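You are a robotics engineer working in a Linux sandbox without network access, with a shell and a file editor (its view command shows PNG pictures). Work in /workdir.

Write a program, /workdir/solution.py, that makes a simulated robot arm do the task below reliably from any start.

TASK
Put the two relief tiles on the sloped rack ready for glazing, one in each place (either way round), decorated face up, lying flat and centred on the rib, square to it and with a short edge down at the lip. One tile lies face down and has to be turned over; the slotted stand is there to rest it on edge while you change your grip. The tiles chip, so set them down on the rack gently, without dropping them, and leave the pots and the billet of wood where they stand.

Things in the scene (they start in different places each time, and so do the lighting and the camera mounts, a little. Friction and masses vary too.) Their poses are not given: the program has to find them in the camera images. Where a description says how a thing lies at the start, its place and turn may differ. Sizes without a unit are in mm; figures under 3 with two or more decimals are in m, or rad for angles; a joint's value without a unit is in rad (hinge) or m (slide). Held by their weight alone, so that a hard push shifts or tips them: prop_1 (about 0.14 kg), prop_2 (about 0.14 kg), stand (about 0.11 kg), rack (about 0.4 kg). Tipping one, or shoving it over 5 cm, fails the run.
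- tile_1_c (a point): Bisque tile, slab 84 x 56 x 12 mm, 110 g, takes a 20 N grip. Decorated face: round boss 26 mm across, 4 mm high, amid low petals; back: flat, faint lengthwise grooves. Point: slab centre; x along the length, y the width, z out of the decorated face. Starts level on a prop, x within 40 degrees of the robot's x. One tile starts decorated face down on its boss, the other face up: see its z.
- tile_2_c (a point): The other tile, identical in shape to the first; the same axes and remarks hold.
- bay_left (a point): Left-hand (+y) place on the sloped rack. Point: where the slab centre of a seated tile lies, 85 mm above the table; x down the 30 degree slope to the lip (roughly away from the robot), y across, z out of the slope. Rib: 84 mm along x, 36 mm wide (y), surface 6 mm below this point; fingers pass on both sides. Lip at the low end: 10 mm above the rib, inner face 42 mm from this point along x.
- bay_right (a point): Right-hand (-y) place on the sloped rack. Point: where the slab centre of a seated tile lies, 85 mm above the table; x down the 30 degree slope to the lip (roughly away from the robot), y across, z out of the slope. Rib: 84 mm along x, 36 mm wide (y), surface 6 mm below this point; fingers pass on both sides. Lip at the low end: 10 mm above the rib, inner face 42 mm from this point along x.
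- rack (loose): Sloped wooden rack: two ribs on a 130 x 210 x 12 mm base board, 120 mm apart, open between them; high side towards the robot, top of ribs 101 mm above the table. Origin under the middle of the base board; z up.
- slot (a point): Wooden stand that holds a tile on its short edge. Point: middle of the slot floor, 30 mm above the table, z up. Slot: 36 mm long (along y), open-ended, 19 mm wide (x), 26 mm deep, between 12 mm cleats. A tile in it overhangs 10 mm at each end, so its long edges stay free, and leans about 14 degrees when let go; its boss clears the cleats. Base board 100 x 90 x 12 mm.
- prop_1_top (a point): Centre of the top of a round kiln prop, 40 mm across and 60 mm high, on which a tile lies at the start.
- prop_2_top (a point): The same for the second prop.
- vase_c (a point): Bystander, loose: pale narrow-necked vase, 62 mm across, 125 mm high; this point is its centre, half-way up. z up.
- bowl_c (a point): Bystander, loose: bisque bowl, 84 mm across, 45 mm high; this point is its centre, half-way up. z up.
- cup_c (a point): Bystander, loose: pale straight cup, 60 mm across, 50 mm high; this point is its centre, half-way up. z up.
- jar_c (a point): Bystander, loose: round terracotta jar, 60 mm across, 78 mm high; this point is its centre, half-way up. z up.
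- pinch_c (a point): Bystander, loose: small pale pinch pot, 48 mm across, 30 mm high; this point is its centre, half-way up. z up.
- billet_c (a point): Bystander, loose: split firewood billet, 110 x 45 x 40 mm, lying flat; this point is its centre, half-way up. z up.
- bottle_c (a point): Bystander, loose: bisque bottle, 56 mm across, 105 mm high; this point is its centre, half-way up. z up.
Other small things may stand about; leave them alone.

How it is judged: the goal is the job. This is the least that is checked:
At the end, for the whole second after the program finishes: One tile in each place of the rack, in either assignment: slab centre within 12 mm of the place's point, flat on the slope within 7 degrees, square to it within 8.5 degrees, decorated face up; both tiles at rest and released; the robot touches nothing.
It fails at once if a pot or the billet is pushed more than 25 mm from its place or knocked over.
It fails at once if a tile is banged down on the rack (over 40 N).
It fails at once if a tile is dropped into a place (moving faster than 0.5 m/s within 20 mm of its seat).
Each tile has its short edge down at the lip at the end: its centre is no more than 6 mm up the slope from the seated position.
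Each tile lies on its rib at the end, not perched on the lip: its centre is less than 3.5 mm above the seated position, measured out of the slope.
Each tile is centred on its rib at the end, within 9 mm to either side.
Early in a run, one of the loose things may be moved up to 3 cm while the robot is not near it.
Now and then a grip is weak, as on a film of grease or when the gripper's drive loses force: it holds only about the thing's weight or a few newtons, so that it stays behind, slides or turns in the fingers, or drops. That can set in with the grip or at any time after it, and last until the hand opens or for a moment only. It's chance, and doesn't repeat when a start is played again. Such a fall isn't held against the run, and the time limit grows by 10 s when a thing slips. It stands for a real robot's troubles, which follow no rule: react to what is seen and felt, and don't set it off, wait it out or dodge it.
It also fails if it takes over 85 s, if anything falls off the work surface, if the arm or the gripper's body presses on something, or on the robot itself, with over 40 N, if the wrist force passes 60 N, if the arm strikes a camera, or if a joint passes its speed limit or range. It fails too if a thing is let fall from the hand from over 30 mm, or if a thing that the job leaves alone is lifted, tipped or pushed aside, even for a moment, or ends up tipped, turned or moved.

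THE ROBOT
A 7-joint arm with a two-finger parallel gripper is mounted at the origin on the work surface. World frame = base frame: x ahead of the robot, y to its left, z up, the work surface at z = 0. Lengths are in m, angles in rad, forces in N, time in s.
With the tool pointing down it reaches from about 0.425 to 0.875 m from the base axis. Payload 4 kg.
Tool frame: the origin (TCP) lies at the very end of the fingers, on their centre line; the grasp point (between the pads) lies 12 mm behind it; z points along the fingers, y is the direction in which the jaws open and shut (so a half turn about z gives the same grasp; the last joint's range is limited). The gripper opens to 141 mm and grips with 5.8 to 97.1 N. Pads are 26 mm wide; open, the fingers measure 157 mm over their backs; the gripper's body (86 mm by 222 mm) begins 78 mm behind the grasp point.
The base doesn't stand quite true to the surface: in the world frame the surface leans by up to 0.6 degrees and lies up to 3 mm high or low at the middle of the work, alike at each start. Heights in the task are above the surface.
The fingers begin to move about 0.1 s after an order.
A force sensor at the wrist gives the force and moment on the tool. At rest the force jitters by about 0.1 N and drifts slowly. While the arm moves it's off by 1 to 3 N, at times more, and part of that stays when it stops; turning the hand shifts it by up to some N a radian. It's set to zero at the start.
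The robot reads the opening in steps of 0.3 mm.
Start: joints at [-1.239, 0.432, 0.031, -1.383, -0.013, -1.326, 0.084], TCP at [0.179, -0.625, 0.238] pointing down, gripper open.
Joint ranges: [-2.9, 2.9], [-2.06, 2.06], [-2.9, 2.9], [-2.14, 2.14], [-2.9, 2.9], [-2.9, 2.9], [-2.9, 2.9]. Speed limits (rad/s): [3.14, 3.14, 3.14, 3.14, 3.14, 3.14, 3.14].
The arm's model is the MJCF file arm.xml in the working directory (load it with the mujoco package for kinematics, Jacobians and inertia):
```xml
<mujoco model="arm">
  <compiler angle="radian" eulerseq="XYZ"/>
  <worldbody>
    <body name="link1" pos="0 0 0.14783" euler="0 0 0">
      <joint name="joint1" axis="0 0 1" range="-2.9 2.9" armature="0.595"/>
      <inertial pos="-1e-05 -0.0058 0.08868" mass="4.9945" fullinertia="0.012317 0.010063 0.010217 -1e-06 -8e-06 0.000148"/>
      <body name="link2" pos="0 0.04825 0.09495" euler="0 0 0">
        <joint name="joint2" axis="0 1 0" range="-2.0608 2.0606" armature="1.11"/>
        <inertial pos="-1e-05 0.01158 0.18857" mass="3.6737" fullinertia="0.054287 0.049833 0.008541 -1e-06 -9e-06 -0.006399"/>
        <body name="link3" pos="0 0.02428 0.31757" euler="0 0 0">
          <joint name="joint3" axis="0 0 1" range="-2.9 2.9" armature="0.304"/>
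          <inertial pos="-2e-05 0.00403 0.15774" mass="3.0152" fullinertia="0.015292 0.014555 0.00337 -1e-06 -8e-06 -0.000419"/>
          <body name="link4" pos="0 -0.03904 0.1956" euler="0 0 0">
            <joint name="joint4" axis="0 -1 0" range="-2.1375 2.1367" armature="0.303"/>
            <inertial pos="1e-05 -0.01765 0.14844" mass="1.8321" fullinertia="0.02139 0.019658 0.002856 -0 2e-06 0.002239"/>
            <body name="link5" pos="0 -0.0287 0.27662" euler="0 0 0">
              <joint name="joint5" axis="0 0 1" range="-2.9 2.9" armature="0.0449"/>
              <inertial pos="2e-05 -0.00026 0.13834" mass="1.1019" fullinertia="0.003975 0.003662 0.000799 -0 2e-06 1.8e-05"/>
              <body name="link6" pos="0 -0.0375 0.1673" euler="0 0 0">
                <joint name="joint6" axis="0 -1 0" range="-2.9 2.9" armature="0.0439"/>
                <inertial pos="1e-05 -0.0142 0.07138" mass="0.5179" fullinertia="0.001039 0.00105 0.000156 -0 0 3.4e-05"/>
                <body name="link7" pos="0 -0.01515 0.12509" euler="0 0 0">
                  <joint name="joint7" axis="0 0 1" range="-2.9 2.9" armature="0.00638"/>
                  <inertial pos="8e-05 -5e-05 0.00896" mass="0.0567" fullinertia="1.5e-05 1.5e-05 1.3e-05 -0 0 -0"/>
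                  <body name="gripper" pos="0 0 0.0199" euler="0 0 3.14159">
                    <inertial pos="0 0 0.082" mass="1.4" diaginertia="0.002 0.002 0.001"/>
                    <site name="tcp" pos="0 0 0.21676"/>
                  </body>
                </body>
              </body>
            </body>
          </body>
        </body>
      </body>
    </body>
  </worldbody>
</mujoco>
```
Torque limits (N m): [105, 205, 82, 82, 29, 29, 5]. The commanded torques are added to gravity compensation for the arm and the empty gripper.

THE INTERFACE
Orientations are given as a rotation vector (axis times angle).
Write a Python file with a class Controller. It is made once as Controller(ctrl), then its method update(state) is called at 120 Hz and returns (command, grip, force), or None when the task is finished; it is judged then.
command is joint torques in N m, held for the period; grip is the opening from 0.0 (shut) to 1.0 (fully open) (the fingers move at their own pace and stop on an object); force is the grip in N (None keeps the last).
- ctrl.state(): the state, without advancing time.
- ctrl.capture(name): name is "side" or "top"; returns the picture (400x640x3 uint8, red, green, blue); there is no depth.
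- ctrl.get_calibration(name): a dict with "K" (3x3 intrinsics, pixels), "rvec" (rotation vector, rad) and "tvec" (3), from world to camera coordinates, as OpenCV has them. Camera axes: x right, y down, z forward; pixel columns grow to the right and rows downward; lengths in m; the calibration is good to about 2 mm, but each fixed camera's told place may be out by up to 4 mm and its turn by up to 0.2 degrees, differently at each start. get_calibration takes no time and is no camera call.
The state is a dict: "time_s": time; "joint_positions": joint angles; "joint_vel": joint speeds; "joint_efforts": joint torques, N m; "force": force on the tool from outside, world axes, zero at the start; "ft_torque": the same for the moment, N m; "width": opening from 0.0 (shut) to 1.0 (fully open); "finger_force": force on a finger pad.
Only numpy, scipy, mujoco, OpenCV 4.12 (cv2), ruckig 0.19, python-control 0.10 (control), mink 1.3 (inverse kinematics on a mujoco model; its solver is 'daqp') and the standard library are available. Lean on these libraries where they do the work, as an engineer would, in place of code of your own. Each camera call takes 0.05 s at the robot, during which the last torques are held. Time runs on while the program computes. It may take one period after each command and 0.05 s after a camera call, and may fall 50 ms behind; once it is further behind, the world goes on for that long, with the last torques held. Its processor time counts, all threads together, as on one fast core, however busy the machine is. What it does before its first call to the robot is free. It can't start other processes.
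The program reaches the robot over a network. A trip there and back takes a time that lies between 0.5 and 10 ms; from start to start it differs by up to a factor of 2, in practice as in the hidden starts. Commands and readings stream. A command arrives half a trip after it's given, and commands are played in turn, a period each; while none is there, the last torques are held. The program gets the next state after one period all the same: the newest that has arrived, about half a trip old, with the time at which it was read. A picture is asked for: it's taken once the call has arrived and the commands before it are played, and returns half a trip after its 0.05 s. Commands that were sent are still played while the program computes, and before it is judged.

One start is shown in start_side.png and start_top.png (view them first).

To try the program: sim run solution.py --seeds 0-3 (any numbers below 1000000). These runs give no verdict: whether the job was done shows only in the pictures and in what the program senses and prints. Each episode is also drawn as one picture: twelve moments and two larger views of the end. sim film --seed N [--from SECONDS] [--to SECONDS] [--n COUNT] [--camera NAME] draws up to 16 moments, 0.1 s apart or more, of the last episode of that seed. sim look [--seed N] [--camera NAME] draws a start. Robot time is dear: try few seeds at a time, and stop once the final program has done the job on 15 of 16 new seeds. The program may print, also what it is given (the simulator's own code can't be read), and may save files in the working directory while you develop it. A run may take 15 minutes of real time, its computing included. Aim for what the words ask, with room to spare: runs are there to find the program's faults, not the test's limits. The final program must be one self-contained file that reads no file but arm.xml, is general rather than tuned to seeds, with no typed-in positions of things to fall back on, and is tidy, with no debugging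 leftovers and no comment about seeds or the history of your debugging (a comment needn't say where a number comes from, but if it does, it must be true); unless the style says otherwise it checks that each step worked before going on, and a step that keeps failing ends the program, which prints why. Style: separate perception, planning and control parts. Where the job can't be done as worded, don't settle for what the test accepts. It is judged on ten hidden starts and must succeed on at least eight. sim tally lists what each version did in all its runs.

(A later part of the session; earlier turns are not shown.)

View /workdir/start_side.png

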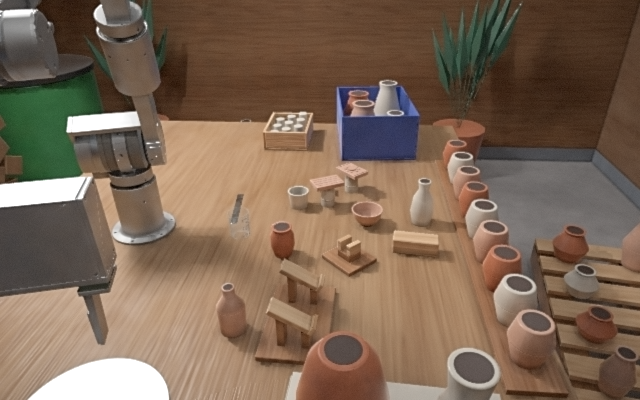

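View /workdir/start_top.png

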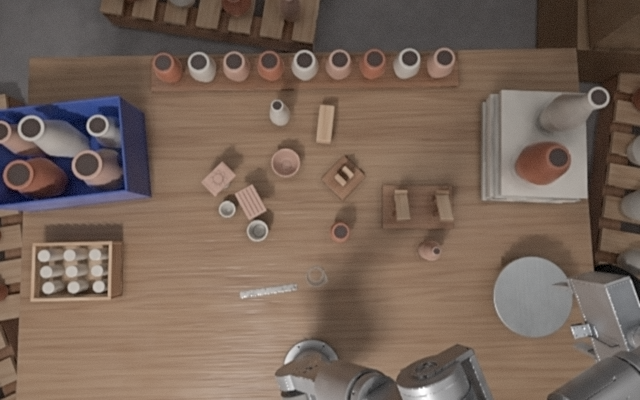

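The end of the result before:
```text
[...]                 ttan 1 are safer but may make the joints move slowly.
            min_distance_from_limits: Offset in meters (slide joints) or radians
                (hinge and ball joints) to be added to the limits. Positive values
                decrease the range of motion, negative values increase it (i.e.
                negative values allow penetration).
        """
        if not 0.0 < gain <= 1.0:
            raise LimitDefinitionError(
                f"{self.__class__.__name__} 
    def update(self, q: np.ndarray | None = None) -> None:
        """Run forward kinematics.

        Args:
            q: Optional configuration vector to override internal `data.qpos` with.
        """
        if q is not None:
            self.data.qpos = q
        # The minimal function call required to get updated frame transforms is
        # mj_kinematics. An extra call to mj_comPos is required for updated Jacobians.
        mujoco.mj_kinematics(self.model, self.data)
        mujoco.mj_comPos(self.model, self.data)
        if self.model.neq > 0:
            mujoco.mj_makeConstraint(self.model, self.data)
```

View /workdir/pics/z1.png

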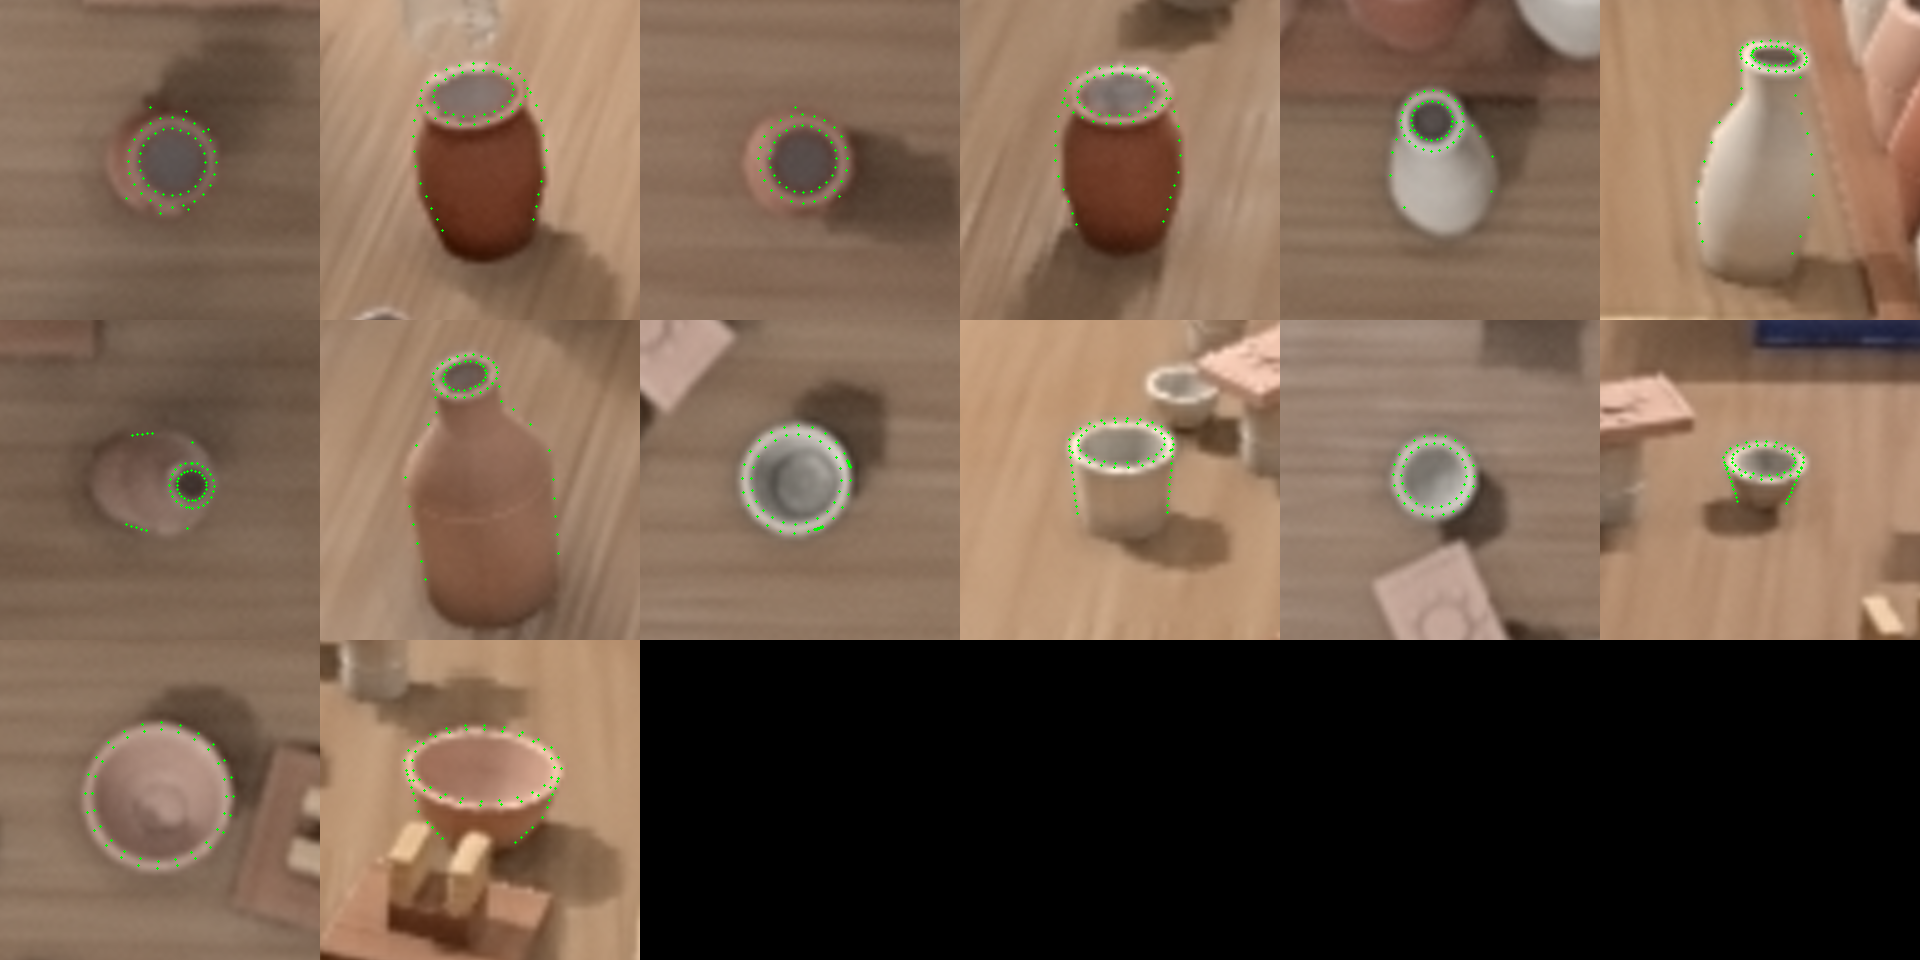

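```bash
cd /workdir; python - <<'E'
s=open('src/a_head.py').read()
s=s.replace("import mujoco\nimport numpy as np\n","import mink\nimport mujoco\nimport numpy as np\nimport ruckig\n").replace("from scipy.spatial","from scipy.optimize import linear_sum_assignment\nfrom scipy.spatial")
open('src/a_head.py','w').write(s)
s=open('src/b_shapes.py').read()
s=s[:s.index("FULL_OPENING")].replace("(40, 30), (60, 29), (78, 24)","(25, 27), (45, 30), (60, 27), (70, 23), (78, 24)")+'''# The gripper, in the tool frame.
FULL_OPENING = 141 * MM
PAD_DEPTH = 12 * MM
HAND = BoxShape([box((-26.7, 26.7), (-111.3, 111.3), (-217, -107.5))], 6 * MM)
HAND_FITTINGS = [box((-62, -26), (-16, 16), (-135, -90)), box((-24, 24), (-90, 90), (-107, -88))]

# Rough outlines of the arm's links, each in its own frame.
LINKS = {
    "link1": [box((-75, 75), (-75, 110), (-140, 170))],
    "link2": [box((-55, 55), (-35, 85), (0, 320))],
    "link3": [box((-50, 50), (-50, 50), (0, 140)), box((-60, 60), (-45, 90), (135, 255))],
    "link4": [box((-45, 45), (-50, 0), (-45, 170)), box((-36, 36), (-64, 7), (160, 280))],
    "link5": [box((-34, 34), (-34, 34), (0, 30)), box((-32, 32), (-18, 18), (30, 135)),
              box((-38, 38), (-40, 60), (130, 205))],
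    "link6": [box((-34, 34), (-40, 0), (-34, 40)), box((-28, 28), (-43, 13), (35, 144))],
}


def finger_boxes(opening):
    inner = opening / MM / 2
    return [box((-13, 13), (side * inner, side * (inner + thickness)), span)
            for side in (1, -1) for thickness, span in ((9.5, (-20, 0)), (12, (-50, -20)), (15, (-88, -50)))]


'''
open('src/b_shapes.py','w').write(s)
s=open('src/c_perc.py').read()
s=s.replace("((0.30, 0.92), (-0.52, 0.55))","((0.20, 0.83), (-0.52, 0.52))")
s=s[:s.index("def fit(")]+'''def judge(shape, pose, views, blockers):
    facing = [shape.edges(pose, v.camera.eye) for v in views]
    support = np.concatenate([v.support(v.visible(e, blockers)) for v, e in zip(views, facing)])
    return Fit(pose, support.sum() / (len(support) + 5), len(support) / sum(len(e.points) for e in facing))


def fit(shape, pose, views, blockers=(), spread=ON_TABLE, blurs=(1.5, 0.8)):
    """Refine a rough pose of a shape in all views."""
    for blur in blurs:
        sightings = [(v, v.visible(shape.edges(pose, v.camera.eye), blockers)) for v in views]
        pose = align(sightings, pose, spread, blur) @ pose
    return judge(shape, pose, views, blockers)


def slide(shape, poses, axes, reach, views, blockers):
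    """Slide each of the poses along two axes, and return the one that the views support best."""
    steps = np.arange(-reach, reach + MM, 2.5 * MM)
    moves = np.array(list(itertools.product(steps, steps))) @ axes
    found = []
    for pose in poses:
        total, count = np.zeros(len(moves)), 10
        for view in views:
            edges = view.visible(shape.edges(pose, view.camera.eye), blockers)
            if len(edges.points):
                pixels, _, doubled = (part[::2] for part in view.outline(edges))
                flow = view.camera.project(pose[:3, 3] + moves) - view.camera.project(pose[:3, 3])
                total += view.sample(view.direction, flow[:, None] + pixels).reshape(len(moves), -1) @ doubled.ravel()
                count += len(pixels)
        found.append((total.max() / count, shift(*moves[total.argmax()]) @ pose))
    return max(found, key=lambda entry: entry[0])[1]


'''+s[s.index("WORK_AREA ="):]+'''def best_of(fits):
    return max(fits, key=lambda f: f.score)


def correct_cameras(shots):
    """Move the cameras' poses until the gripper is seen where the joints say it is.

    shots: (views, tool pose) pairs.
    """
    for views in zip(*(views for views, _ in shots)):
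        camera = views[0].camera
        for blur in (3, 1):
            sightings = [(view, view.visible(HAND.edges(tool, camera.eye), ()))
                         for view, (_, tool) in zip(views, shots)]
            camera.pose = inverse(align(sightings, camera.pose, doubt(2, 2, 1, 0.1, 0.1, 0.08), blur)) @ camera.pose
        if np.concatenate([view.support(edges) for view, edges in sightings]).mean() < 0.3:
            raise StepFailed("a camera does not see the gripper where it should be")


def shows_grooves(pose, view):
    """Whether the side of a tile that a camera sees is striped lengthwise, as its back is."""
    side = np.sign(pose[:3, 2] @ (view.camera.eye - pose[:3, 3]))
    points = np.array(list(itertools.product(range(-30, 31, 2), range(-18, 19, 2), [6 * side]))) * MM
    pixels, _, doubled = view.outline(Edges(apply(pose, points), pose[:3, 0]))
    tensor = view.sample(view.tensor, pixels[None])[0]
    return (tensor[:, :2] * doubled).sum() > 0.35 * tensor[:, 2].sum()


def with_true_face(pose, view):
    """The same slab, with z out of the decorated face."""
    faces_camera = pose[:3, 2] @ (view.camera.eye - pose[:3, 3]) > 0
    return pose @ turn(x=np.pi) if faces_camera == shows_grooves(pose, view) else pose


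TILES = {"tile 1": "prop 1", "tile 2": "prop 2"}
SHAPES = {"rack": RACK, "stand": STAND, **BYSTANDERS,
          **dict.fromkeys(TILES, TILE), **dict.fromkeys(TILES.values(), PROP)}
HALF_TURN = np.arange(-90, 90, 5) * DEG
RECOGNISED = 0.33


class Scene:
    """Where everything is. Views come as (top, side)."""

    def __init__(self, views):
        self.poses, self.scores = {}, {}
        for name, yaws in (("rack", np.arange(-45, 46, 3) * DEG), ("stand", HALF_TURN)):
            guesses = search(SHAPES[name], views[0], 0, yaws, count=3)
            self.record(name, best_of(fit(SHAPES[name], pose, views) for pose in guesses))
        guesses = search(TILE, views[0], PROP.height + (TILE_THICKNESS + BOSS_HEIGHT) / 2, HALF_TURN)
        fits = [fit(TILE, pose, views) for pose in guesses]
        for tile, prop in TILES.items():
            found = best_of(fits)
            fits = [f for f in fits if distance(f.pose, found.pose) > TILE_WIDTH]
            self.record(tile, found._replace(pose=with_true_face(found.pose, views[0])))
            rise = PROP.height + TILE_THICKNESS / 2 + BOSS_HEIGHT * (self.poses[tile][2, 2] < 0)
            self.poses[prop] = shift(*found.pose[:3, 3] - rise * UP)
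        self.find_bystanders(views)
        feet = np.array([pose[:3, 3] for name, pose in self.poses.items() if name not in TILES])
        a, b, c = np.linalg.lstsq(np.c_[feet[:, :2], np.ones(len(feet))], feet[:, 2], rcond=None)[0]
        self.table = shift(z=c) @ turn(b, -a)

    def record(self, name, found):
        if found.score < RECOGNISED:
            raise StepFailed(f"cannot find {name} in the pictures")
        self.poses[name], self.scores[name] = found.pose, found.score

    def find_bystanders(self, views):
        """The pots look alike, so share the likely spots out among them."""
        blockers, spots, fits = self.boxes(), [], {}
        for row, shape in enumerate(BYSTANDERS.values()):
            yaws, count = ([0.0], 8) if isinstance(shape, RoundShape) else (HALF_TURN, 3)
            for guess in search(shape, views[0], 0, yaws, count=count):
                found = fit(shape, guess, views, blockers, blurs=(1.5,))
                if all(distance(spot, found.pose) > 35 * MM for spot in spots):
                    spots.append(found.pose)
                column = np.argmin([distance(spot, found.pose) for spot in spots])
                fits[row, column] = best_of([found, fits.get((row, column), found)])
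        scores = np.zeros((len(BYSTANDERS), len(spots)))
        for key, found in fits.items():
            scores[key] = found.score
        for name, key in zip(BYSTANDERS, zip(*linear_sum_assignment(scores, maximize=True))):
            self.record(name, fits.get(key, Fit(None, 0, 0)))

    def boxes(self, without=None):
        return [b for name, pose in self.poses.items() if name != without for b in placed(SHAPES[name].boxes, pose)]

    def follow(self, views, without=None):
        """Find again whatever is no longer seen at its place; return the names of what has moved."""
        moved = []
        for name in [name for name in self.scores if name != without]:
            shape, pose, blockers = SHAPES[name], self.poses[name], self.boxes(name)
            stayed = judge(shape, pose, views, blockers)
            if stayed.seen < 0.25 or stayed.score > 0.8 * self.scores[name]:
                continue
            guess = slide(shape, [pose], np.eye(3)[:2], 35 * MM, views, blockers)
            found = fit(shape, guess, views, blockers, doubt(4, 4, 0.3, 0.1, 0.1, 4))
            if found.score > max(stayed.score + 0.1, 0.7 * self.scores[name]) and distance(pose, found.pose) > 2 * MM:
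                self.poses[name] = found.pose
                moved.append(name)
                for prop in TILES.values():
                    if name in TILES and distance(self.poses[prop] @ shift(z=PROP.height), pose) < 15 * MM:
                        self.poses[prop] = shift(*(found.pose - pose)[:2, 3]) @ self.poses[prop]
        return moved


'''
open('src/c_perc.py','w').write(s)
E
cat > src/d_plan.py <<'E'
# ======================================================================================
# Planning
# ======================================================================================

class Arm:
    """Forward and inverse kinematics."""

    # Tighter than the joints' ranges. The last joint is left free here; see wrist_turns.
    LIMITS = np.array([2.7, 1.9, 2.7, 2.10, 2.7, 2.45, 20.0])
    WRIST_LIMIT = 2.75
    READY = np.array([0.0, 0.5, 0.0, -1.5, 0.0, -1.14, 0.0])

    def __init__(self):
        self.model = mujoco.MjModel.from_xml_path("arm.xml")
        self.model.jnt_range[:] = np.c_[-self.LIMITS, self.LIMITS]
        self.model.jnt_range[3, 1] = -0.3
        self.configuration = mink.Configuration(self.model)
        self.task = mink.FrameTask("tcp", "site", position_cost=1.0, orientation_cost=0.4, lm_damping=0.3)
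        self.limits = {spare: [mink.ConfigurationLimit(self.model, min_distance_from_limits=0.04 * spare)]
                       for spare in (False, True)}

    def tool_pose(self, q):
        self.configuration.update(q)
        return self.configuration.get_transform_frame_to_world("tcp", "site").as_matrix()

    def boxes(self, q, opening):
        boxes = placed(HAND.boxes + HAND_FITTINGS + finger_boxes(opening), self.tool_pose(q))
        for link, outline in LINKS.items():
            boxes += placed(outline, self.configuration.get_transform_frame_to_world(link, "body").as_matrix())
        return boxes

    def solve(self, tool, seed=None, spare=False):
        """Joint angles near the seed for a tool pose, or None; spare leaves room for later corrections."""
        if seed is None:
            seed = self.READY.copy()
            seed[0] = np.arctan2(tool[1, 3], tool[0, 3])
            seed[6] = seed[0] - np.arctan2(tool[0, 1], -tool[1, 1])
        self.configuration.update(seed)
        self.task.set_target(mink.SE3.from_matrix(tool))
        for _ in range(50):
            if np.linalg.norm(self.task.compute_error(self.configuration)) < 1e-4:
                return self.configuration.q
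            step = mink.solve_ik(self.configuration, [self.task], 1.0, "daqp", 1e-5, limits=self.limits[spare])
            self.configuration.integrate_inplace(step, min(1.0, 0.3 / (abs(step).max() + 1e-9)))
        return None

    def line(self, q, goal):
        """Joint waypoints that take the tool straight to a pose, or None."""
        start = self.tool_pose(q)
        swing, path = rotation_vector(inverse(start) @ goal), [q]
        for share in (0.25, 0.5, 0.75, 1.0):
            q = self.solve(shift(*share * (goal - start)[:3, 3]) @ start @ turn(*share * swing), q)
            if q is None or abs(q - path[-1]).max() > 0.3:
                return None
            path.append(q)
        return np.array(path)

    def wrist_turns(self, path, step):
        """The variants of a path, with the last joint turned by multiples of step, that are in range."""
        variants = [path + np.eye(7)[6] * step * k for k in range(-4, 5)]
        return [v for v in variants if abs(v[:, 6]).max() < self.WRIST_LIMIT]


# Space round the work area, where the bench holds things that the program does not look for.
KEEP_OUT = [box((830, 1000), (-800, 800), (0, 110)), box((490, 830), (470, 800), (0, 170)),
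            box((200, 830), (530, 800), (0, 220)), box((450, 830), (-800, -530), (0, 320)),
            box((150, 300), (-800, 530), (0, 70))]


class Clearance:
    """Distances between the robot and the scene, leaving out the tile that is being handled."""

    HAND_OUTLINE = [box((-43, 43), (-111, 111), (-217, -90)), box((-62, 62), (-16, 16), (-135, -90))]
    RANGE = 30 * MM

    def __init__(self, scene, tile, opening, carrying=False):
        spec = mujoco.MjSpec.from_file("arm.xml")
        kind, tool = mujoco.mjtGeom, shift(*spec.site("tcp").pos)
        moving, upper_arm, fixed = dict(contype=3, conaffinity=0), dict(contype=1, conaffinity=2), dict(contype=0, conaffinity=1)

        def add(body, solids, role, shape=kind.mjGEOM_BOX, fine=False):
            for pose, size in solids:
                spec.body(body).add_geom(type=shape, size=size, pos=pose[:3, 3], group=int(fine), **role,
                                         quat=mink.SO3.from_matrix(pose[:3, :3]).wxyz, margin=self.RANGE)

        for link, outline in LINKS.items():
            role = dict(contype=0, conaffinity=2) if link == "link1" else moving if link in ("link5", "link6") else upper_arm
            add(link, outline, role)
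        add("gripper", placed(self.HAND_OUTLINE, tool), moving)
        add("gripper", placed(finger_boxes(opening), tool), moving, fine=True)
        if carrying:
            swept = tool @ shift(z=-PAD_DEPTH) @ turn(x=np.pi / 2), [TILE_LENGTH / 2 + 5 * MM, TILE_WIDTH / 2, 0]
            add("gripper", [swept], moving, kind.mjGEOM_CYLINDER, fine=True)
        add("world", KEEP_OUT, fixed)
        add("world", [(scene.table, [0, 0, 1])], fixed, kind.mjGEOM_PLANE)
        for name, pose in scene.poses.items():
            shape = SHAPES[name]
            if isinstance(shape, RoundShape):
                add("world", [(pose @ shift(z=shape.height / 2), [shape.radius, shape.height / 2, 0])],
                    fixed, kind.mjGEOM_CYLINDER)
            elif name != tile:
                add("world", placed(shape.boxes, pose), fixed)
        self.model = spec.compile()
        self.data = mujoco.MjData(self.model)

    def along(self, path):
        """The least gap on a path. Gaps at the arm and the gripper's body count 6 mm less than at the fingers."""
        least = self.RANGE
        for q in path:
            self.data.qpos[:] = q
            mujoco.mj_kinematics(self.model, self.data)
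            mujoco.mj_collision(self.model, self.data)
            if self.data.ncon:
                coarse = ~self.model.geom_group[self.data.contact.geom].any(axis=1)
                least = min(least, (self.data.contact.dist - 6 * MM * coarse).min())
        return least


def arch(start, goal, lift):
    """Joint waypoints from start to goal, with the shoulder raised on the way."""
    s = np.linspace(0, 1, 41)[:, None]
    progress = s if lift == 0 else s * s * (3 - 2 * s)
    return start + (goal - start) * progress - np.eye(7)[1] * lift * 4 * s * (1 - s)


def free_path(start, goal, clearance):
    """The lowest arch that keeps well away from everything."""
    needed = min(22 * MM, clearance.along([start, goal]) - 2 * MM)
    for lift in (0, 0.06, 0.12, 0.2, 0.3, 0.45, 0.6):
        path = arch(start, goal, lift)
        if clearance.along(path) >= needed:
            return path
    raise StepFailed("there is no free path")


def place_pose(scene, place):
    """The pose of a tile in a place: a bay's number, "stand" (upright in the slot) or a prop's name."""
    if place == "stand":
        return scene.poses["stand"] @ shift(z=SLOT_FLOOR + TILE_LENGTH / 2) @ turn(y=np.pi / 2)
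    return scene.poses["rack"] @ BAYS[place]


# A visit: the joint waypoints straight up from where the tile rests, and the jaws' opening there.
Visit = namedtuple("Visit", "path opening cost")
# A transfer: grip is the tool's pose in the tile's frame, once that is turned by relabel
# (nothing or a half turn about z); facing turns the tile about its length in the place.
Transfer = namedtuple("Transfer", "relabel grip pick place facing put")


class Planner:
    """Finds the cheapest chain of transfers that gets a tile face up into each bay.

    The jaws always take the tile across its width, at its middle. A grip is then just an
    angle: 0 from the decorated face, 90 degrees from the -x end, 180 from the back.
    """

    ANGLES = np.arange(0, 181, 7.5) * DEG
    STEEPEST = 68 * DEG
    HOVER = 75 * MM
    OPENINGS = (78 * MM, 67 * MM)
    TRANSFER_COST = 10.0
    FACINGS = (np.eye(4), turn(x=np.pi))

    def __init__(self, arm, scene, tile):
        self.arm, self.scene, self.tile = arm, scene, tile
        self.clearances = [Clearance(scene, tile, opening) for opening in self.OPENINGS]
        self.visits = {}

    def visit(self, tool):
        """How to come down to a tool pose, or None if it is out of reach or obstructed."""
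        key = tuple(np.round(np.r_[tool[:3, 2], tool[:3, 3]], 5))
        if key not in self.visits:
            self.visits[key] = self.work_out_visit(tool)
        if self.visits[key] is None:
            return None
        path, opening, cost = self.visits[key]
        mirrored = self.arm.tool_pose(path[0])[:3, 1] @ tool[:3, 1] < 0
        return Visit(path + np.eye(7)[6] * np.pi * mirrored, opening, cost)

    def work_out_visit(self, tool):
        tilt = np.arccos(np.clip(-tool[2, 2], -1, 1))
        q = self.arm.solve(tool, spare=True) if tilt < self.STEEPEST else None
        path = None if q is None else self.arm.line(q, shift(z=self.HOVER + max(0, 50 * MM - tool[2, 3])) @ tool)
        if path is None:
            return None
        strain = (tilt / (45 * DEG)) ** 2 + 0.5 * q[2] ** 2 + 0.3 * q[4] ** 2
        options = []
        for rank, (opening, clearance) in enumerate(zip(self.OPENINGS, self.clearances)):
            gap = clearance.along(path)
            if gap > 2.5 * MM:
                options.append(Visit(path, opening, strain + 1.5 * rank + max(0, 9 * MM - gap) / MM))
        return min(options, key=lambda v: v.cost, default=None)

    def picks(self, rest, offsets):
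        """The possible grips on a resting tile, set back from its middle where that gives more room."""
        for angle in self.ANGLES:
            options = []
            for offset in offsets:
                grip = shift(*rest[2, :3] * offset) @ turn(y=-angle) @ turn(x=np.pi) @ shift(z=PAD_DEPTH)
                visit = self.visit(rest @ grip)
                if visit:
                    options.append((grip, visit._replace(cost=visit.cost + 0.2 * offset / MM)))
            if options:
                yield min(options, key=lambda option: option[1].cost)

    def extend(self, chains, before, relabel, picks, places):
        """Note each transfer that, after the chain before, is the cheapest way to a place so far."""
        for (grip, pick), (place, side) in itertools.product(picks, places):
            put = self.visit(place_pose(self.scene, place) @ self.FACINGS[side] @ grip)
            if put and self.wrist_choices(pick, put):
                cost = before[0] + self.TRANSFER_COST + pick.cost + put.cost
                if cost < chains.get((place, side), [np.inf])[0]:
                    chains[place, side] = cost, before[1] + [Transfer(relabel, grip, pick, place, self.FACINGS[side], put)]

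    def plan(self, bays):
        """For each of the bays that the tile can get to: (cost, transfers)."""
        rest, chains = self.scene.poses[self.tile], {}
        slots = [("stand", 0), ("stand", 1)]
        places = [(bay, 0) for bay in bays] + slots
        offsets = np.array([6, 9, 12, 15] if rest[2, 3] < 30 * MM else [0, 7]) * MM
        for relabel in (np.eye(4), turn(z=np.pi)):
            self.extend(chains, (0, []), relabel, self.picks(rest @ relabel, offsets), places)
        for slot in slots + slots[:1]:
            if slot in chains:
                upright = place_pose(self.scene, "stand") @ self.FACINGS[slot[1]]
                self.extend(chains, chains[slot], np.eye(4), self.picks(upright, [0]), places)
        return {bay: chains[bay, 0] for bay in bays if (bay, 0) in chains}

    def wrist_choices(self, pick, put):
        """The pairs of paths, one for each visit, that the last joint's range allows."""
        return [(first, second) for first in self.arm.wrist_turns(pick.path, np.pi)
                for second in self.arm.wrist_turns(put.path + (first - pick.path), 2 * np.pi)]


E
cat > dev/d4.py <<'E'
from common import *
arm=Arm();ims=[]
def th(q):
    T=arm.tool_pose(q);return round(np.sign(T[:2,2]@T[:2,3])*np.arccos(-T[2,2])/DEG)
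for s in range(40):
    vs=load(s);t=time.time()
    try: sc=Scene(vs)
    except StepFailed as e: print(s,e);continue
    t1=time.time();print(s,{k[:6]:round(float(v),2) for k,v in sc.scores.items()},[int(np.sign(sc.poses[k][2,2])) for k in TILES])
    im=vs[0].im[:,:,::-1].astype(np.uint8).copy()
    for n,p in sc.poses.items():
        if n in sc.scores: cv2.putText(im,n[:3] if n not in TILES else 'UD'[int(p[2,2]<0)],tuple(vs[0].camera.project(p[:3,3]+UP*.03).astype(int).tolist()),0,.35,(0,255,0))
    ims.append(im[80:300,140:490])
    for k in TILES:
        r=Planner(arm,sc,k).plan([0,1])
        if sc.poses[k][2,2]>0: print('    up',{b:round(c) for b,(c,_) in r.items()},end='');continue
        for b,(c,tr) in r.items(): print('    ',b,round(c),[(th(x.pick.path[0]),th(x.put.path[0])) for x in tr],np.array([v.path[0][2] for x in tr for v in(x.pick,x.put)]).round(1),end='')
    print('  t',round(t1-t,1),round(time.time()-t1,1))
cv2.imwrite('pics/z1.png',grid(ims,6))
E
OMP_NUM_THREADS=1 python dev/d4.py
```

View /workdir/pics/z1.png

```text
0 {'rack': 0.62, 'stand': 0.58, 'tile 1': 0.74, 'tile 2': 0.64, 'bowl': 0.68, 'cup': 0.73, 'jar': 0.73, 'vase': 0.68, 'pinch ': 0.65, 'bottle': 0.67, 'billet': 0.71} [-1, 1]
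    up {0: 11, 1: 11}  t 2.2 1.9
1 {'rack': 0.65, 'stand': 0.57, 'tile 1': 0.74, 'tile 2': 0.68, 'bowl': 0.7, 'cup': 0.77, 'jar': 0.72, 'vase': 0.72, 'pinch ': 0.59, 'bottle': 0.69, 'billet': 0.72} [1, -1]
    up {0: 10, 1: 10}     0 26 [(-60, 30), (-53, 7)] [ 0.3 -0.9  0.2 -0. ]     1 24 [(-53, -38), (30, 30)] [ 0.3  0.1 -0.8 -0.2]  t 2.4 2.3
2 {'rack': 0.62, 'stand': 0.58, 'tile 1': 0.74, 'tile 2': 0.73, 'bowl': 0.67, 'cup': 0.74, 'jar': 0.72, 'vase': 0.71, 'pinch ': 0.66, 'bottle': 0.56, 'billet': 0.77} [-1, 1]
    up {0: 11, 1: 11}  t 2.2 1.9
3 {'rack': 0.61, 'stand': 0.54, 'tile 1': 0.75, 'tile 2': 0.7, 'bowl': 0.69, 'cup': 0.74, 'jar': 0.71, 'vase': 0.75, 'pinch ': 0.68, 'bottle': 0.47, 'billet': 0.68} [1, -1]
    up {0: 10, 1: 10}     0 26 [(67, -23), (37, 22)] [-1.1  0.  -0.3 -0.8]     1 25 [(67, -23), (30, 30)] [-1.1  0.   0.  -0.5]  t 2.4 3.2
4 {'rack': 0.6, 'stand': 0.51, 'tile 1': 0.7, 'tile 2': 0.7, 'bowl': 0.63, 'cup': 0.78, 'jar': 0.7, 'vase': 0.73, 'pinch ': 0.74, 'bottle': 0.64, 'billet': 0.66} [1, -1]
    up {0: 10, 1: 10}     0 34 [(-52, -37), (0, 0), (-37, 22)] [ 0.3  0.1 -0.3 -0.3  0.1 -1.1]     1 33 [(-52, -37), (0, 0), (-37, 22)] [ 0.3  0.1 -0.3 -0.3  0.1  0. ]  t 2.3 2.0
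5 {'rack': 0.52, 'stand': 0.52, 'tile 1': 0.71, 'tile 2': 0.69, 'bowl': 0.71, 'cup': 0.75, 'jar': 0.73, 'vase': 0.72, 'pinch ': 0.71, 'bottle': 0.53, 'billet': 0.71} [1, -1]
    up {0: 10, 1: 10}  t 2.3 1.9
6 {'rack': 0.55, 'stand': 0.63, 'tile 1': 0.72, 'tile 2': 0.67, 'bowl': 0.7, 'cup': 0.74, 'jar': 0.66, 'vase': 0.74, 'pinch ': 0.62, 'bottle': 0.55, 'billet': 0.69} [1, -1]
    up {0: 10, 1: 10}     0 25 [(-45, -45), (30, 30)] [ 0.2  0.  -1.  -0.8]     1 24 [(-45, -45), (22, 37)] [ 0.2  0.  -0.4 -0.3]  t 2.4 1.9
7 {'rack': 0.47, 'stand': 0.42, 'tile 1': 0.69, 'tile 2': 0.65, 'bowl': 0.58, 'cup': 0.78, 'jar': 0.75, 'vase': 0.71, 'pinch ': 0.69, 'bottle': 0.66, 'billet': 0.67} [-1, 1]
     0 34 [(-38, -52), (15, -15), (-37, 23)] [ 0.2  0.1 -1.2 -0.   0.   0.1]    up {0: 17}  t 2.4 2.0
8 {'rack': 0.52, 'stand': 0.52, 'tile 1': 0.75, 'tile 2': 0.69, 'bowl': 0.66, 'cup': 0.75, 'jar': 0.75, 'vase': 0.78, 'pinch ': 0.61, 'bottle': 0.66, 'billet': 0.62} [-1, 1]
     0 26 [(38, -53), (22, 37)] [-0.6  0.1 -1.4 -0.6]     1 24 [(38, -53), (15, 45)] [-0.6  0.1 -0.6  0.2]    up {0: 10, 1: 10}  t 2.3 2.3
9 {'rack': 0.44, 'stand': 0.39, 'tile 1': 0.56, 'tile 2': 0.53, 'bowl': 0.59, 'cup': 0.7, 'jar': 0.66, 'vase': 0.56, 'pinch ': 0.5, 'bottle': 0.4, 'billet': 0.59} [-1, 1]
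     0 23 [(-45, -45), (23, 37)] [ 0.3  0.1 -0.6  0.1]    up {0: 10}  t 2.3 2.3
10 {'rack': 0.48, 'stand': 0.49, 'tile 1': 0.72, 'tile 2': 0.69, 'bowl': 0.68, 'cup': 0.73, 'jar': 0.69, 'vase': 0.71, 'pinch ': 0.63, 'bottle': 0.49, 'billet': 0.66} [-1, 1]
     0 24 [(30, -60), (30, 30)] [-0.1  0.2 -0.5 -0.2]     1 23 [(30, -60), (30, 30)] [-0.1  0.2 -0.5  0.2]    up {0: 10, 1: 10}  t 2.3 2.7
11 {'rack': 0.44, 'stand': 0.41, 'tile 1': 0.68, 'tile 2': 0.63, 'bowl': 0.6, 'cup': 0.64, 'jar': 0.69, 'vase': 0.72, 'pinch ': 0.65, 'bottle': 0.65, 'billet': 0.66} [-1, 1]
    up {0: 10}  t 2.2 1.9
12 {'rack': 0.63, 'stand': 0.48, 'tile 1': 0.67, 'tile 2': 0.55, 'bowl': 0.65, 'cup': 0.75, 'jar': 0.73, 'vase': 0.78, 'pinch ': 0.68, 'bottle': 0.65, 'billet': 0.61} [-1, 1]
    up {0: 10, 1: 10}  t 2.2 1.7
13 {'rack': 0.53, 'stand': 0.47, 'tile 1': 0.71, 'tile 2': 0.69, 'bowl': 0.65, 'cup': 0.61, 'jar': 0.68, 'vase': 0.63, 'pinch ': 0.63, 'bottle': 0.6, 'billet': 0.65} [1, -1]
    up {0: 10, 1: 10}  t 2.2 2.2
14 {'rack': 0.59, 'stand': 0.52, 'tile 1': 0.73, 'tile 2': 0.71, 'bowl': 0.69, 'cup': 0.76, 'jar': 0.73, 'vase': 0.71, 'pinch ': 0.57, 'bottle': 0.69, 'billet': 0.64} [1, -1]
    up {0: 10, 1: 10}     0 37 [(38, -52), (0, 0), (-37, 23)] [-0.6 -0.  -0.6 -0.6 -0.1 -0.1]     1 29 [(38, -52), (8, 53)] [-0.6 -0.  -1.  -0.9]  t 2.5 2.8
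15 {'rack': 0.62, 'stand': 0.47, 'tile 1': 0.71, 'tile 2': 0.71, 'bowl': 0.64, 'cup': 0.76, 'jar': 0.71, 'vase': 0.75, 'pinch ': 0.72, 'bottle': 0.67, 'billet': 0.68} [-1, 1]
    up {0: 10, 1: 10}  t 2.6 1.7
16 {'rack': 0.63, 'stand': 0.55, 'tile 1': 0.69, 'tile 2': 0.68, 'bowl': 0.68, 'cup': 0.74, 'jar': 0.71, 'vase': 0.76, 'pinch ': 0.68, 'bottle': 0.49, 'billet': 0.61} [1, -1]
    up {0: 10, 1: 10}     0 24 [(-52, 38), (-45, 15)] [ 0.2 -0.9  0.2 -0.7]     1 24 [(-45, -45), (38, 22)] [ 0.2  0.2 -0.9 -0.2]  t 2.3 2.5
17 {'rack': 0.52, 'stand': 0.4, 'tile 1': 0.65, 'tile 2': 0.62, 'bowl': 0.5, 'cup': 0.68, 'jar': 0.68, 'vase': 0.73, 'pinch ': 0.53, 'bottle': 0.5, 'billet': 0.69} [-1, 1]
     0 33 [(-45, -45), (0, 0), (-38, 22)] [ 0.2  0.1 -0.1 -0.1  0.1  0.1]     1 24 [(-45, -45), (7, 52)] [ 0.2  0.1 -0.6  0.2]    up {0: 10, 1: 10}  t 2.0 1.6
18 {'rack': 0.53, 'stand': 0.49, 'tile 1': 0.72, 'tile 2': 0.7, 'bowl': 0.69, 'cup': 0.75, 'jar': 0.76, 'vase': 0.75, 'pinch ': 0.62, 'bottle': 0.65, 'billet': 0.68} [-1, 1]
     0 24 [(-45, -45), (15, 45)] [ 0.2  0.1 -0.5  0.1]     1 24 [(-45, -45), (15, 45)] [ 0.2  0.1 -0.5  0.5]    up {0: 10, 1: 10}  t 1.7 1.8
19 {'rack': 0.59, 'stand': 0.55, 'tile 1': 0.74, 'tile 2': 0.57, 'bowl': 0.65, 'cup': 0.73, 'jar': 0.7, 'vase': 0.79, 'pinch ': 0.69, 'bottle': 0.55, 'billet': 0.7} [-1, 1]
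     0 34 [(38, -52), (15, -15), (-45, 15)] [-0.4  0.1 -0.5 -0.   0.  -0. ]     1 34 [(38, -52), (15, -15), (-37, 22)] [-0.4  0.1 -0.5 -0.   0.   0.1]    up {}  t 1.7 1.4
20 {'rack': 0.45, 'stand': 0.48, 'tile 1': 0.67, 'tile 2': 0.67, 'bowl': 0.6, 'cup': 0.74, 'jar': 0.71, 'vase': 0.72, 'pinch ': 0.42, 'bottle': 0.66, 'billet': 0.61} [-1, 1]
    up {0: 10}  t 2.0 1.3
21 cannot find stand in the pictures
22 {'rack': 0.61, 'stand': 0.46, 'tile 1': 0.73, 'tile 2': 0.73, 'bowl': 0.68, 'cup': 0.75, 'jar': 0.66, 'vase': 0.67, 'pinch ': 0.64, 'bottle': 0.49, 'billet': 0.64} [-1, 1]
     0 34 [(-45, -45), (15, -15), (-38, 23)] [ 0.1  0.  -0.7 -0.   0.  -0.1]     1 25 [(-45, -45), (15, 45)] [ 0.1  0.  -0.7 -0.9]    up {0: 10, 1: 10}  t 2.0 2.3
23 {'rack': 0.57, 'stand': 0.44, 'tile 1': 0.62, 'tile 2': 0.59, 'bowl': 0.7, 'cup': 0.69, 'jar': 0.73, 'vase': 0.67, 'pinch ': 0.65, 'bottle': 0.71, 'billet': 0.67} [-1, 1]
     0 34 [(-37, -52), (8, -7), (-52, 7)] [ 0.2  0.1 -1.1 -0.   0.1 -0. ]     1 34 [(-37, -52), (8, -7), (-30, 30)] [ 0.2  0.1 -1.1 -0.   0.   0.1]    up {0: 10, 1: 10}  t 2.2 2.5
24 {'rack': 0.65, 'stand': 0.56, 'tile 1': 0.75, 'tile 2': 0.73, 'bowl': 0.7, 'cup': 0.75, 'jar': 0.72, 'vase': 0.68, 'pinch ': 0.57, 'bottle': 0.71, 'billet': 0.69} [-1, 1]
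     0 35 [(38, -52), (23, -22), (-45, 15)] [ 0.4  0.1 -1.1  0.   0.1 -0.4]     1 25 [(38, -52), (23, 38)] [ 0.4  0.1 -1.1 -0.7]    up {0: 10, 1: 10}  t 2.6 2.6
25 {'rack': 0.5, 'stand': 0.34, 'tile 1': 0.58, 'tile 2': 0.58, 'bowl': 0.61, 'cup': 0.57, 'jar': 0.57, 'vase': 0.6, 'pinch ': 0.57, 'bottle': 0.53, 'billet': 0.64} [1, -1]
    up {0: 10, 1: 10}     1 29 [(38, -52), (8, 53)] [-0.8  0.1 -1.1 -0.2]  t 2.1 2.0
26 {'rack': 0.58, 'stand': 0.5, 'tile 1': 0.74, 'tile 2': 0.7, 'bowl': 0.71, 'cup': 0.76, 'jar': 0.74, 'vase': 0.74, 'pinch ': 0.69, 'bottle': 0.64, 'billet': 0.64} [-1, 1]
     0 24 [(-53, -38), (30, 30)] [ 0.2  0.1 -0.6 -0.1]     1 23 [(-53, -38), (22, 37)] [ 0.2  0.1 -0.3  0.4]    up {0: 10, 1: 10}  t 2.4 2.0
27 {'rack': 0.62, 'stand': 0.46, 'tile 1': 0.65, 'tile 2': 0.62, 'bowl': 0.67, 'cup': 0.77, 'jar': 0.61, 'vase': 0.58, 'pinch ': 0.69, 'bottle': 0.6, 'billet': 0.58} [-1, 1]
    up {}  t 2.4 1.7
28 {'rack': 0.67, 'stand': 0.54, 'tile 1': 0.7, 'tile 2': 0.67, 'bowl': 0.75, 'cup': 0.78, 'jar': 0.71, 'vase': 0.75, 'pinch ': 0.72, 'bottle': 0.61, 'billet': 0.65} [1, -1]
    up {0: 10, 1: 10}  t 2.4 2.0
29 {'rack': 0.57, 'stand': 0.6, 'tile 1': 0.76, 'tile 2': 0.72, 'bowl': 0.72, 'cup': 0.74, 'jar': 0.74, 'vase': 0.72, 'pinch ': 0.66, 'bottle': 0.58, 'billet': 0.66} [-1, 1]
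     0 28 [(30, -60), (15, 45)] [-0.6  0.1 -1.  -0.9]    up {0: 10}  t 2.3 2.0
30 {'rack': 0.52, 'stand': 0.57, 'tile 1': 0.7, 'tile 2': 0.67, 'bowl': 0.66, 'cup': 0.75, 'jar': 0.66, 'vase': 0.74, 'pinch ': 0.72, 'bottle': 0.53, 'billet': 0.57} [1, -1]
    up {0: 10, 1: 13}     0 25 [(38, -53), (15, 46)] [-0.3  0.1 -1.1 -0.5]     1 25 [(38, -53), (7, 53)] [-0.3  0.1 -0.5  0.1]  t 2.3 2.0
31 cannot find bottle in the pictures
32 {'rack': 0.51, 'stand': 0.56, 'tile 1': 0.71, 'tile 2': 0.68, 'bowl': 0.71, 'cup': 0.73, 'jar': 0.67, 'vase': 0.7, 'pinch ': 0.68, 'bottle': 0.61, 'billet': 0.65} [-1, 1]
     0 24 [(-60, 30), (-38, 23)] [ 0.3 -0.8  0.1 -0.1]     1 24 [(-38, -53), (22, 38)] [ 0.2  0.2 -0.5  0.1]    up {0: 10}  t 2.2 1.7
33 {'rack': 0.53, 'stand': 0.52, 'tile 1': 0.73, 'tile 2': 0.71, 'bowl': 0.7, 'cup': 0.74, 'jar': 0.73, 'vase': 0.74, 'pinch ': 0.65, 'bottle': 0.7, 'billet': 0.67} [1, -1]
    up {0: 10, 1: 10}  t 2.3 1.9
34 {'rack': 0.53, 'stand': 0.59, 'tile 1': 0.61, 'tile 2': 0.56, 'bowl': 0.72, 'cup': 0.66, 'jar': 0.66, 'vase': 0.71, 'pinch ': 0.63, 'bottle': 0.45, 'billet': 0.7} [1, -1]
    up {0: 10, 1: 10}     0 35 [(-53, 38), (0, 0), (30, 30)] [ 0.1 -0.7 -0.  -0.  -0.5 -0.2]     1 26 [(-53, 38), (-7, 53)] [ 0.1 -0.7  0.   0.4]  t 2.4 2.3
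35 {'rack': 0.64, 'stand': 0.53, 'tile 1': 0.71, 'tile 2': 0.7, 'bowl': 0.65, 'cup': 0.74, 'jar': 0.73, 'vase': 0.65, 'pinch ': 0.61, 'bottle': 0.64, 'billet': 0.63} [1, -1]
    up {0: 10, 1: 10}  t 2.3 1.9
36 {'rack': 0.41, 'stand': 0.55, 'tile 1': 0.7, 'tile 2': 0.69, 'bowl': 0.64, 'cup': 0.68, 'jar': 0.61, 'vase': 0.66, 'pinch ': 0.67, 'bottle': 0.35, 'billet': 0.6} [-1, 1]
     0 24 [(-45, -45), (30, 30)] [ 0.2  0.2 -0.9  0.1]     1 24 [(-45, -45), (15, 45)] [ 0.2  0.2 -0.2  0.4]    up {0: 10, 1: 24}  t 2.1 2.4
37 {'rack': 0.59, 'stand': 0.44, 'tile 1': 0.66, 'tile 2': 0.62, 'bowl': 0.69, 'cup': 0.7, 'jar': 0.76, 'vase': 0.64, 'pinch ': 0.69, 'bottle': 0.5, 'billet': 0.64} [-1, 1]
     0 26 [(-45, -45), (8, 52)] [ 0.2  0.1 -0.7 -0.9]     1 25 [(-45, -45), (8, 52)] [ 0.2  0.1 -0.7  0.4]    up {0: 10, 1: 10}  t 1.8 2.0
38 {'rack': 0.64, 'stand': 0.48, 'tile 1': 0.7, 'tile 2': 0.63, 'bowl': 0.74, 'cup': 0.76, 'jar': 0.68, 'vase': 0.69, 'pinch ': 0.45, 'bottle': 0.46, 'billet': 0.65} [-1, 1]
     0 41 [(-53, -37), (8, -7), (-30, 30)] [ 0.2  0.1 -0.4 -0.   0.1 -0.7]     1 32 [(-53, -37), (15, 45)] [ 0.2  0.1 -0.9 -0.6]    up {0: 10, 1: 10}  t 1.6 1.7
39 {'rack': 0.57, 'stand': 0.53, 'tile 1': 0.72, 'tile 2': 0.61, 'bowl': 0.67, 'cup': 0.68, 'jar': 0.7, 'vase': 0.72, 'pinch ': 0.45, 'bottle': 0.47, 'billet': 0.59} [-1, 1]
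     0 24 [(37, -53), (22, 37)] [ 0.   0.1 -0.7 -0.2]     1 24 [(37, -53), (22, 37)] [ 0.   0.1 -0.7  0.4]    up {0: 10, 1: 10}  t 2.4 2.5
```

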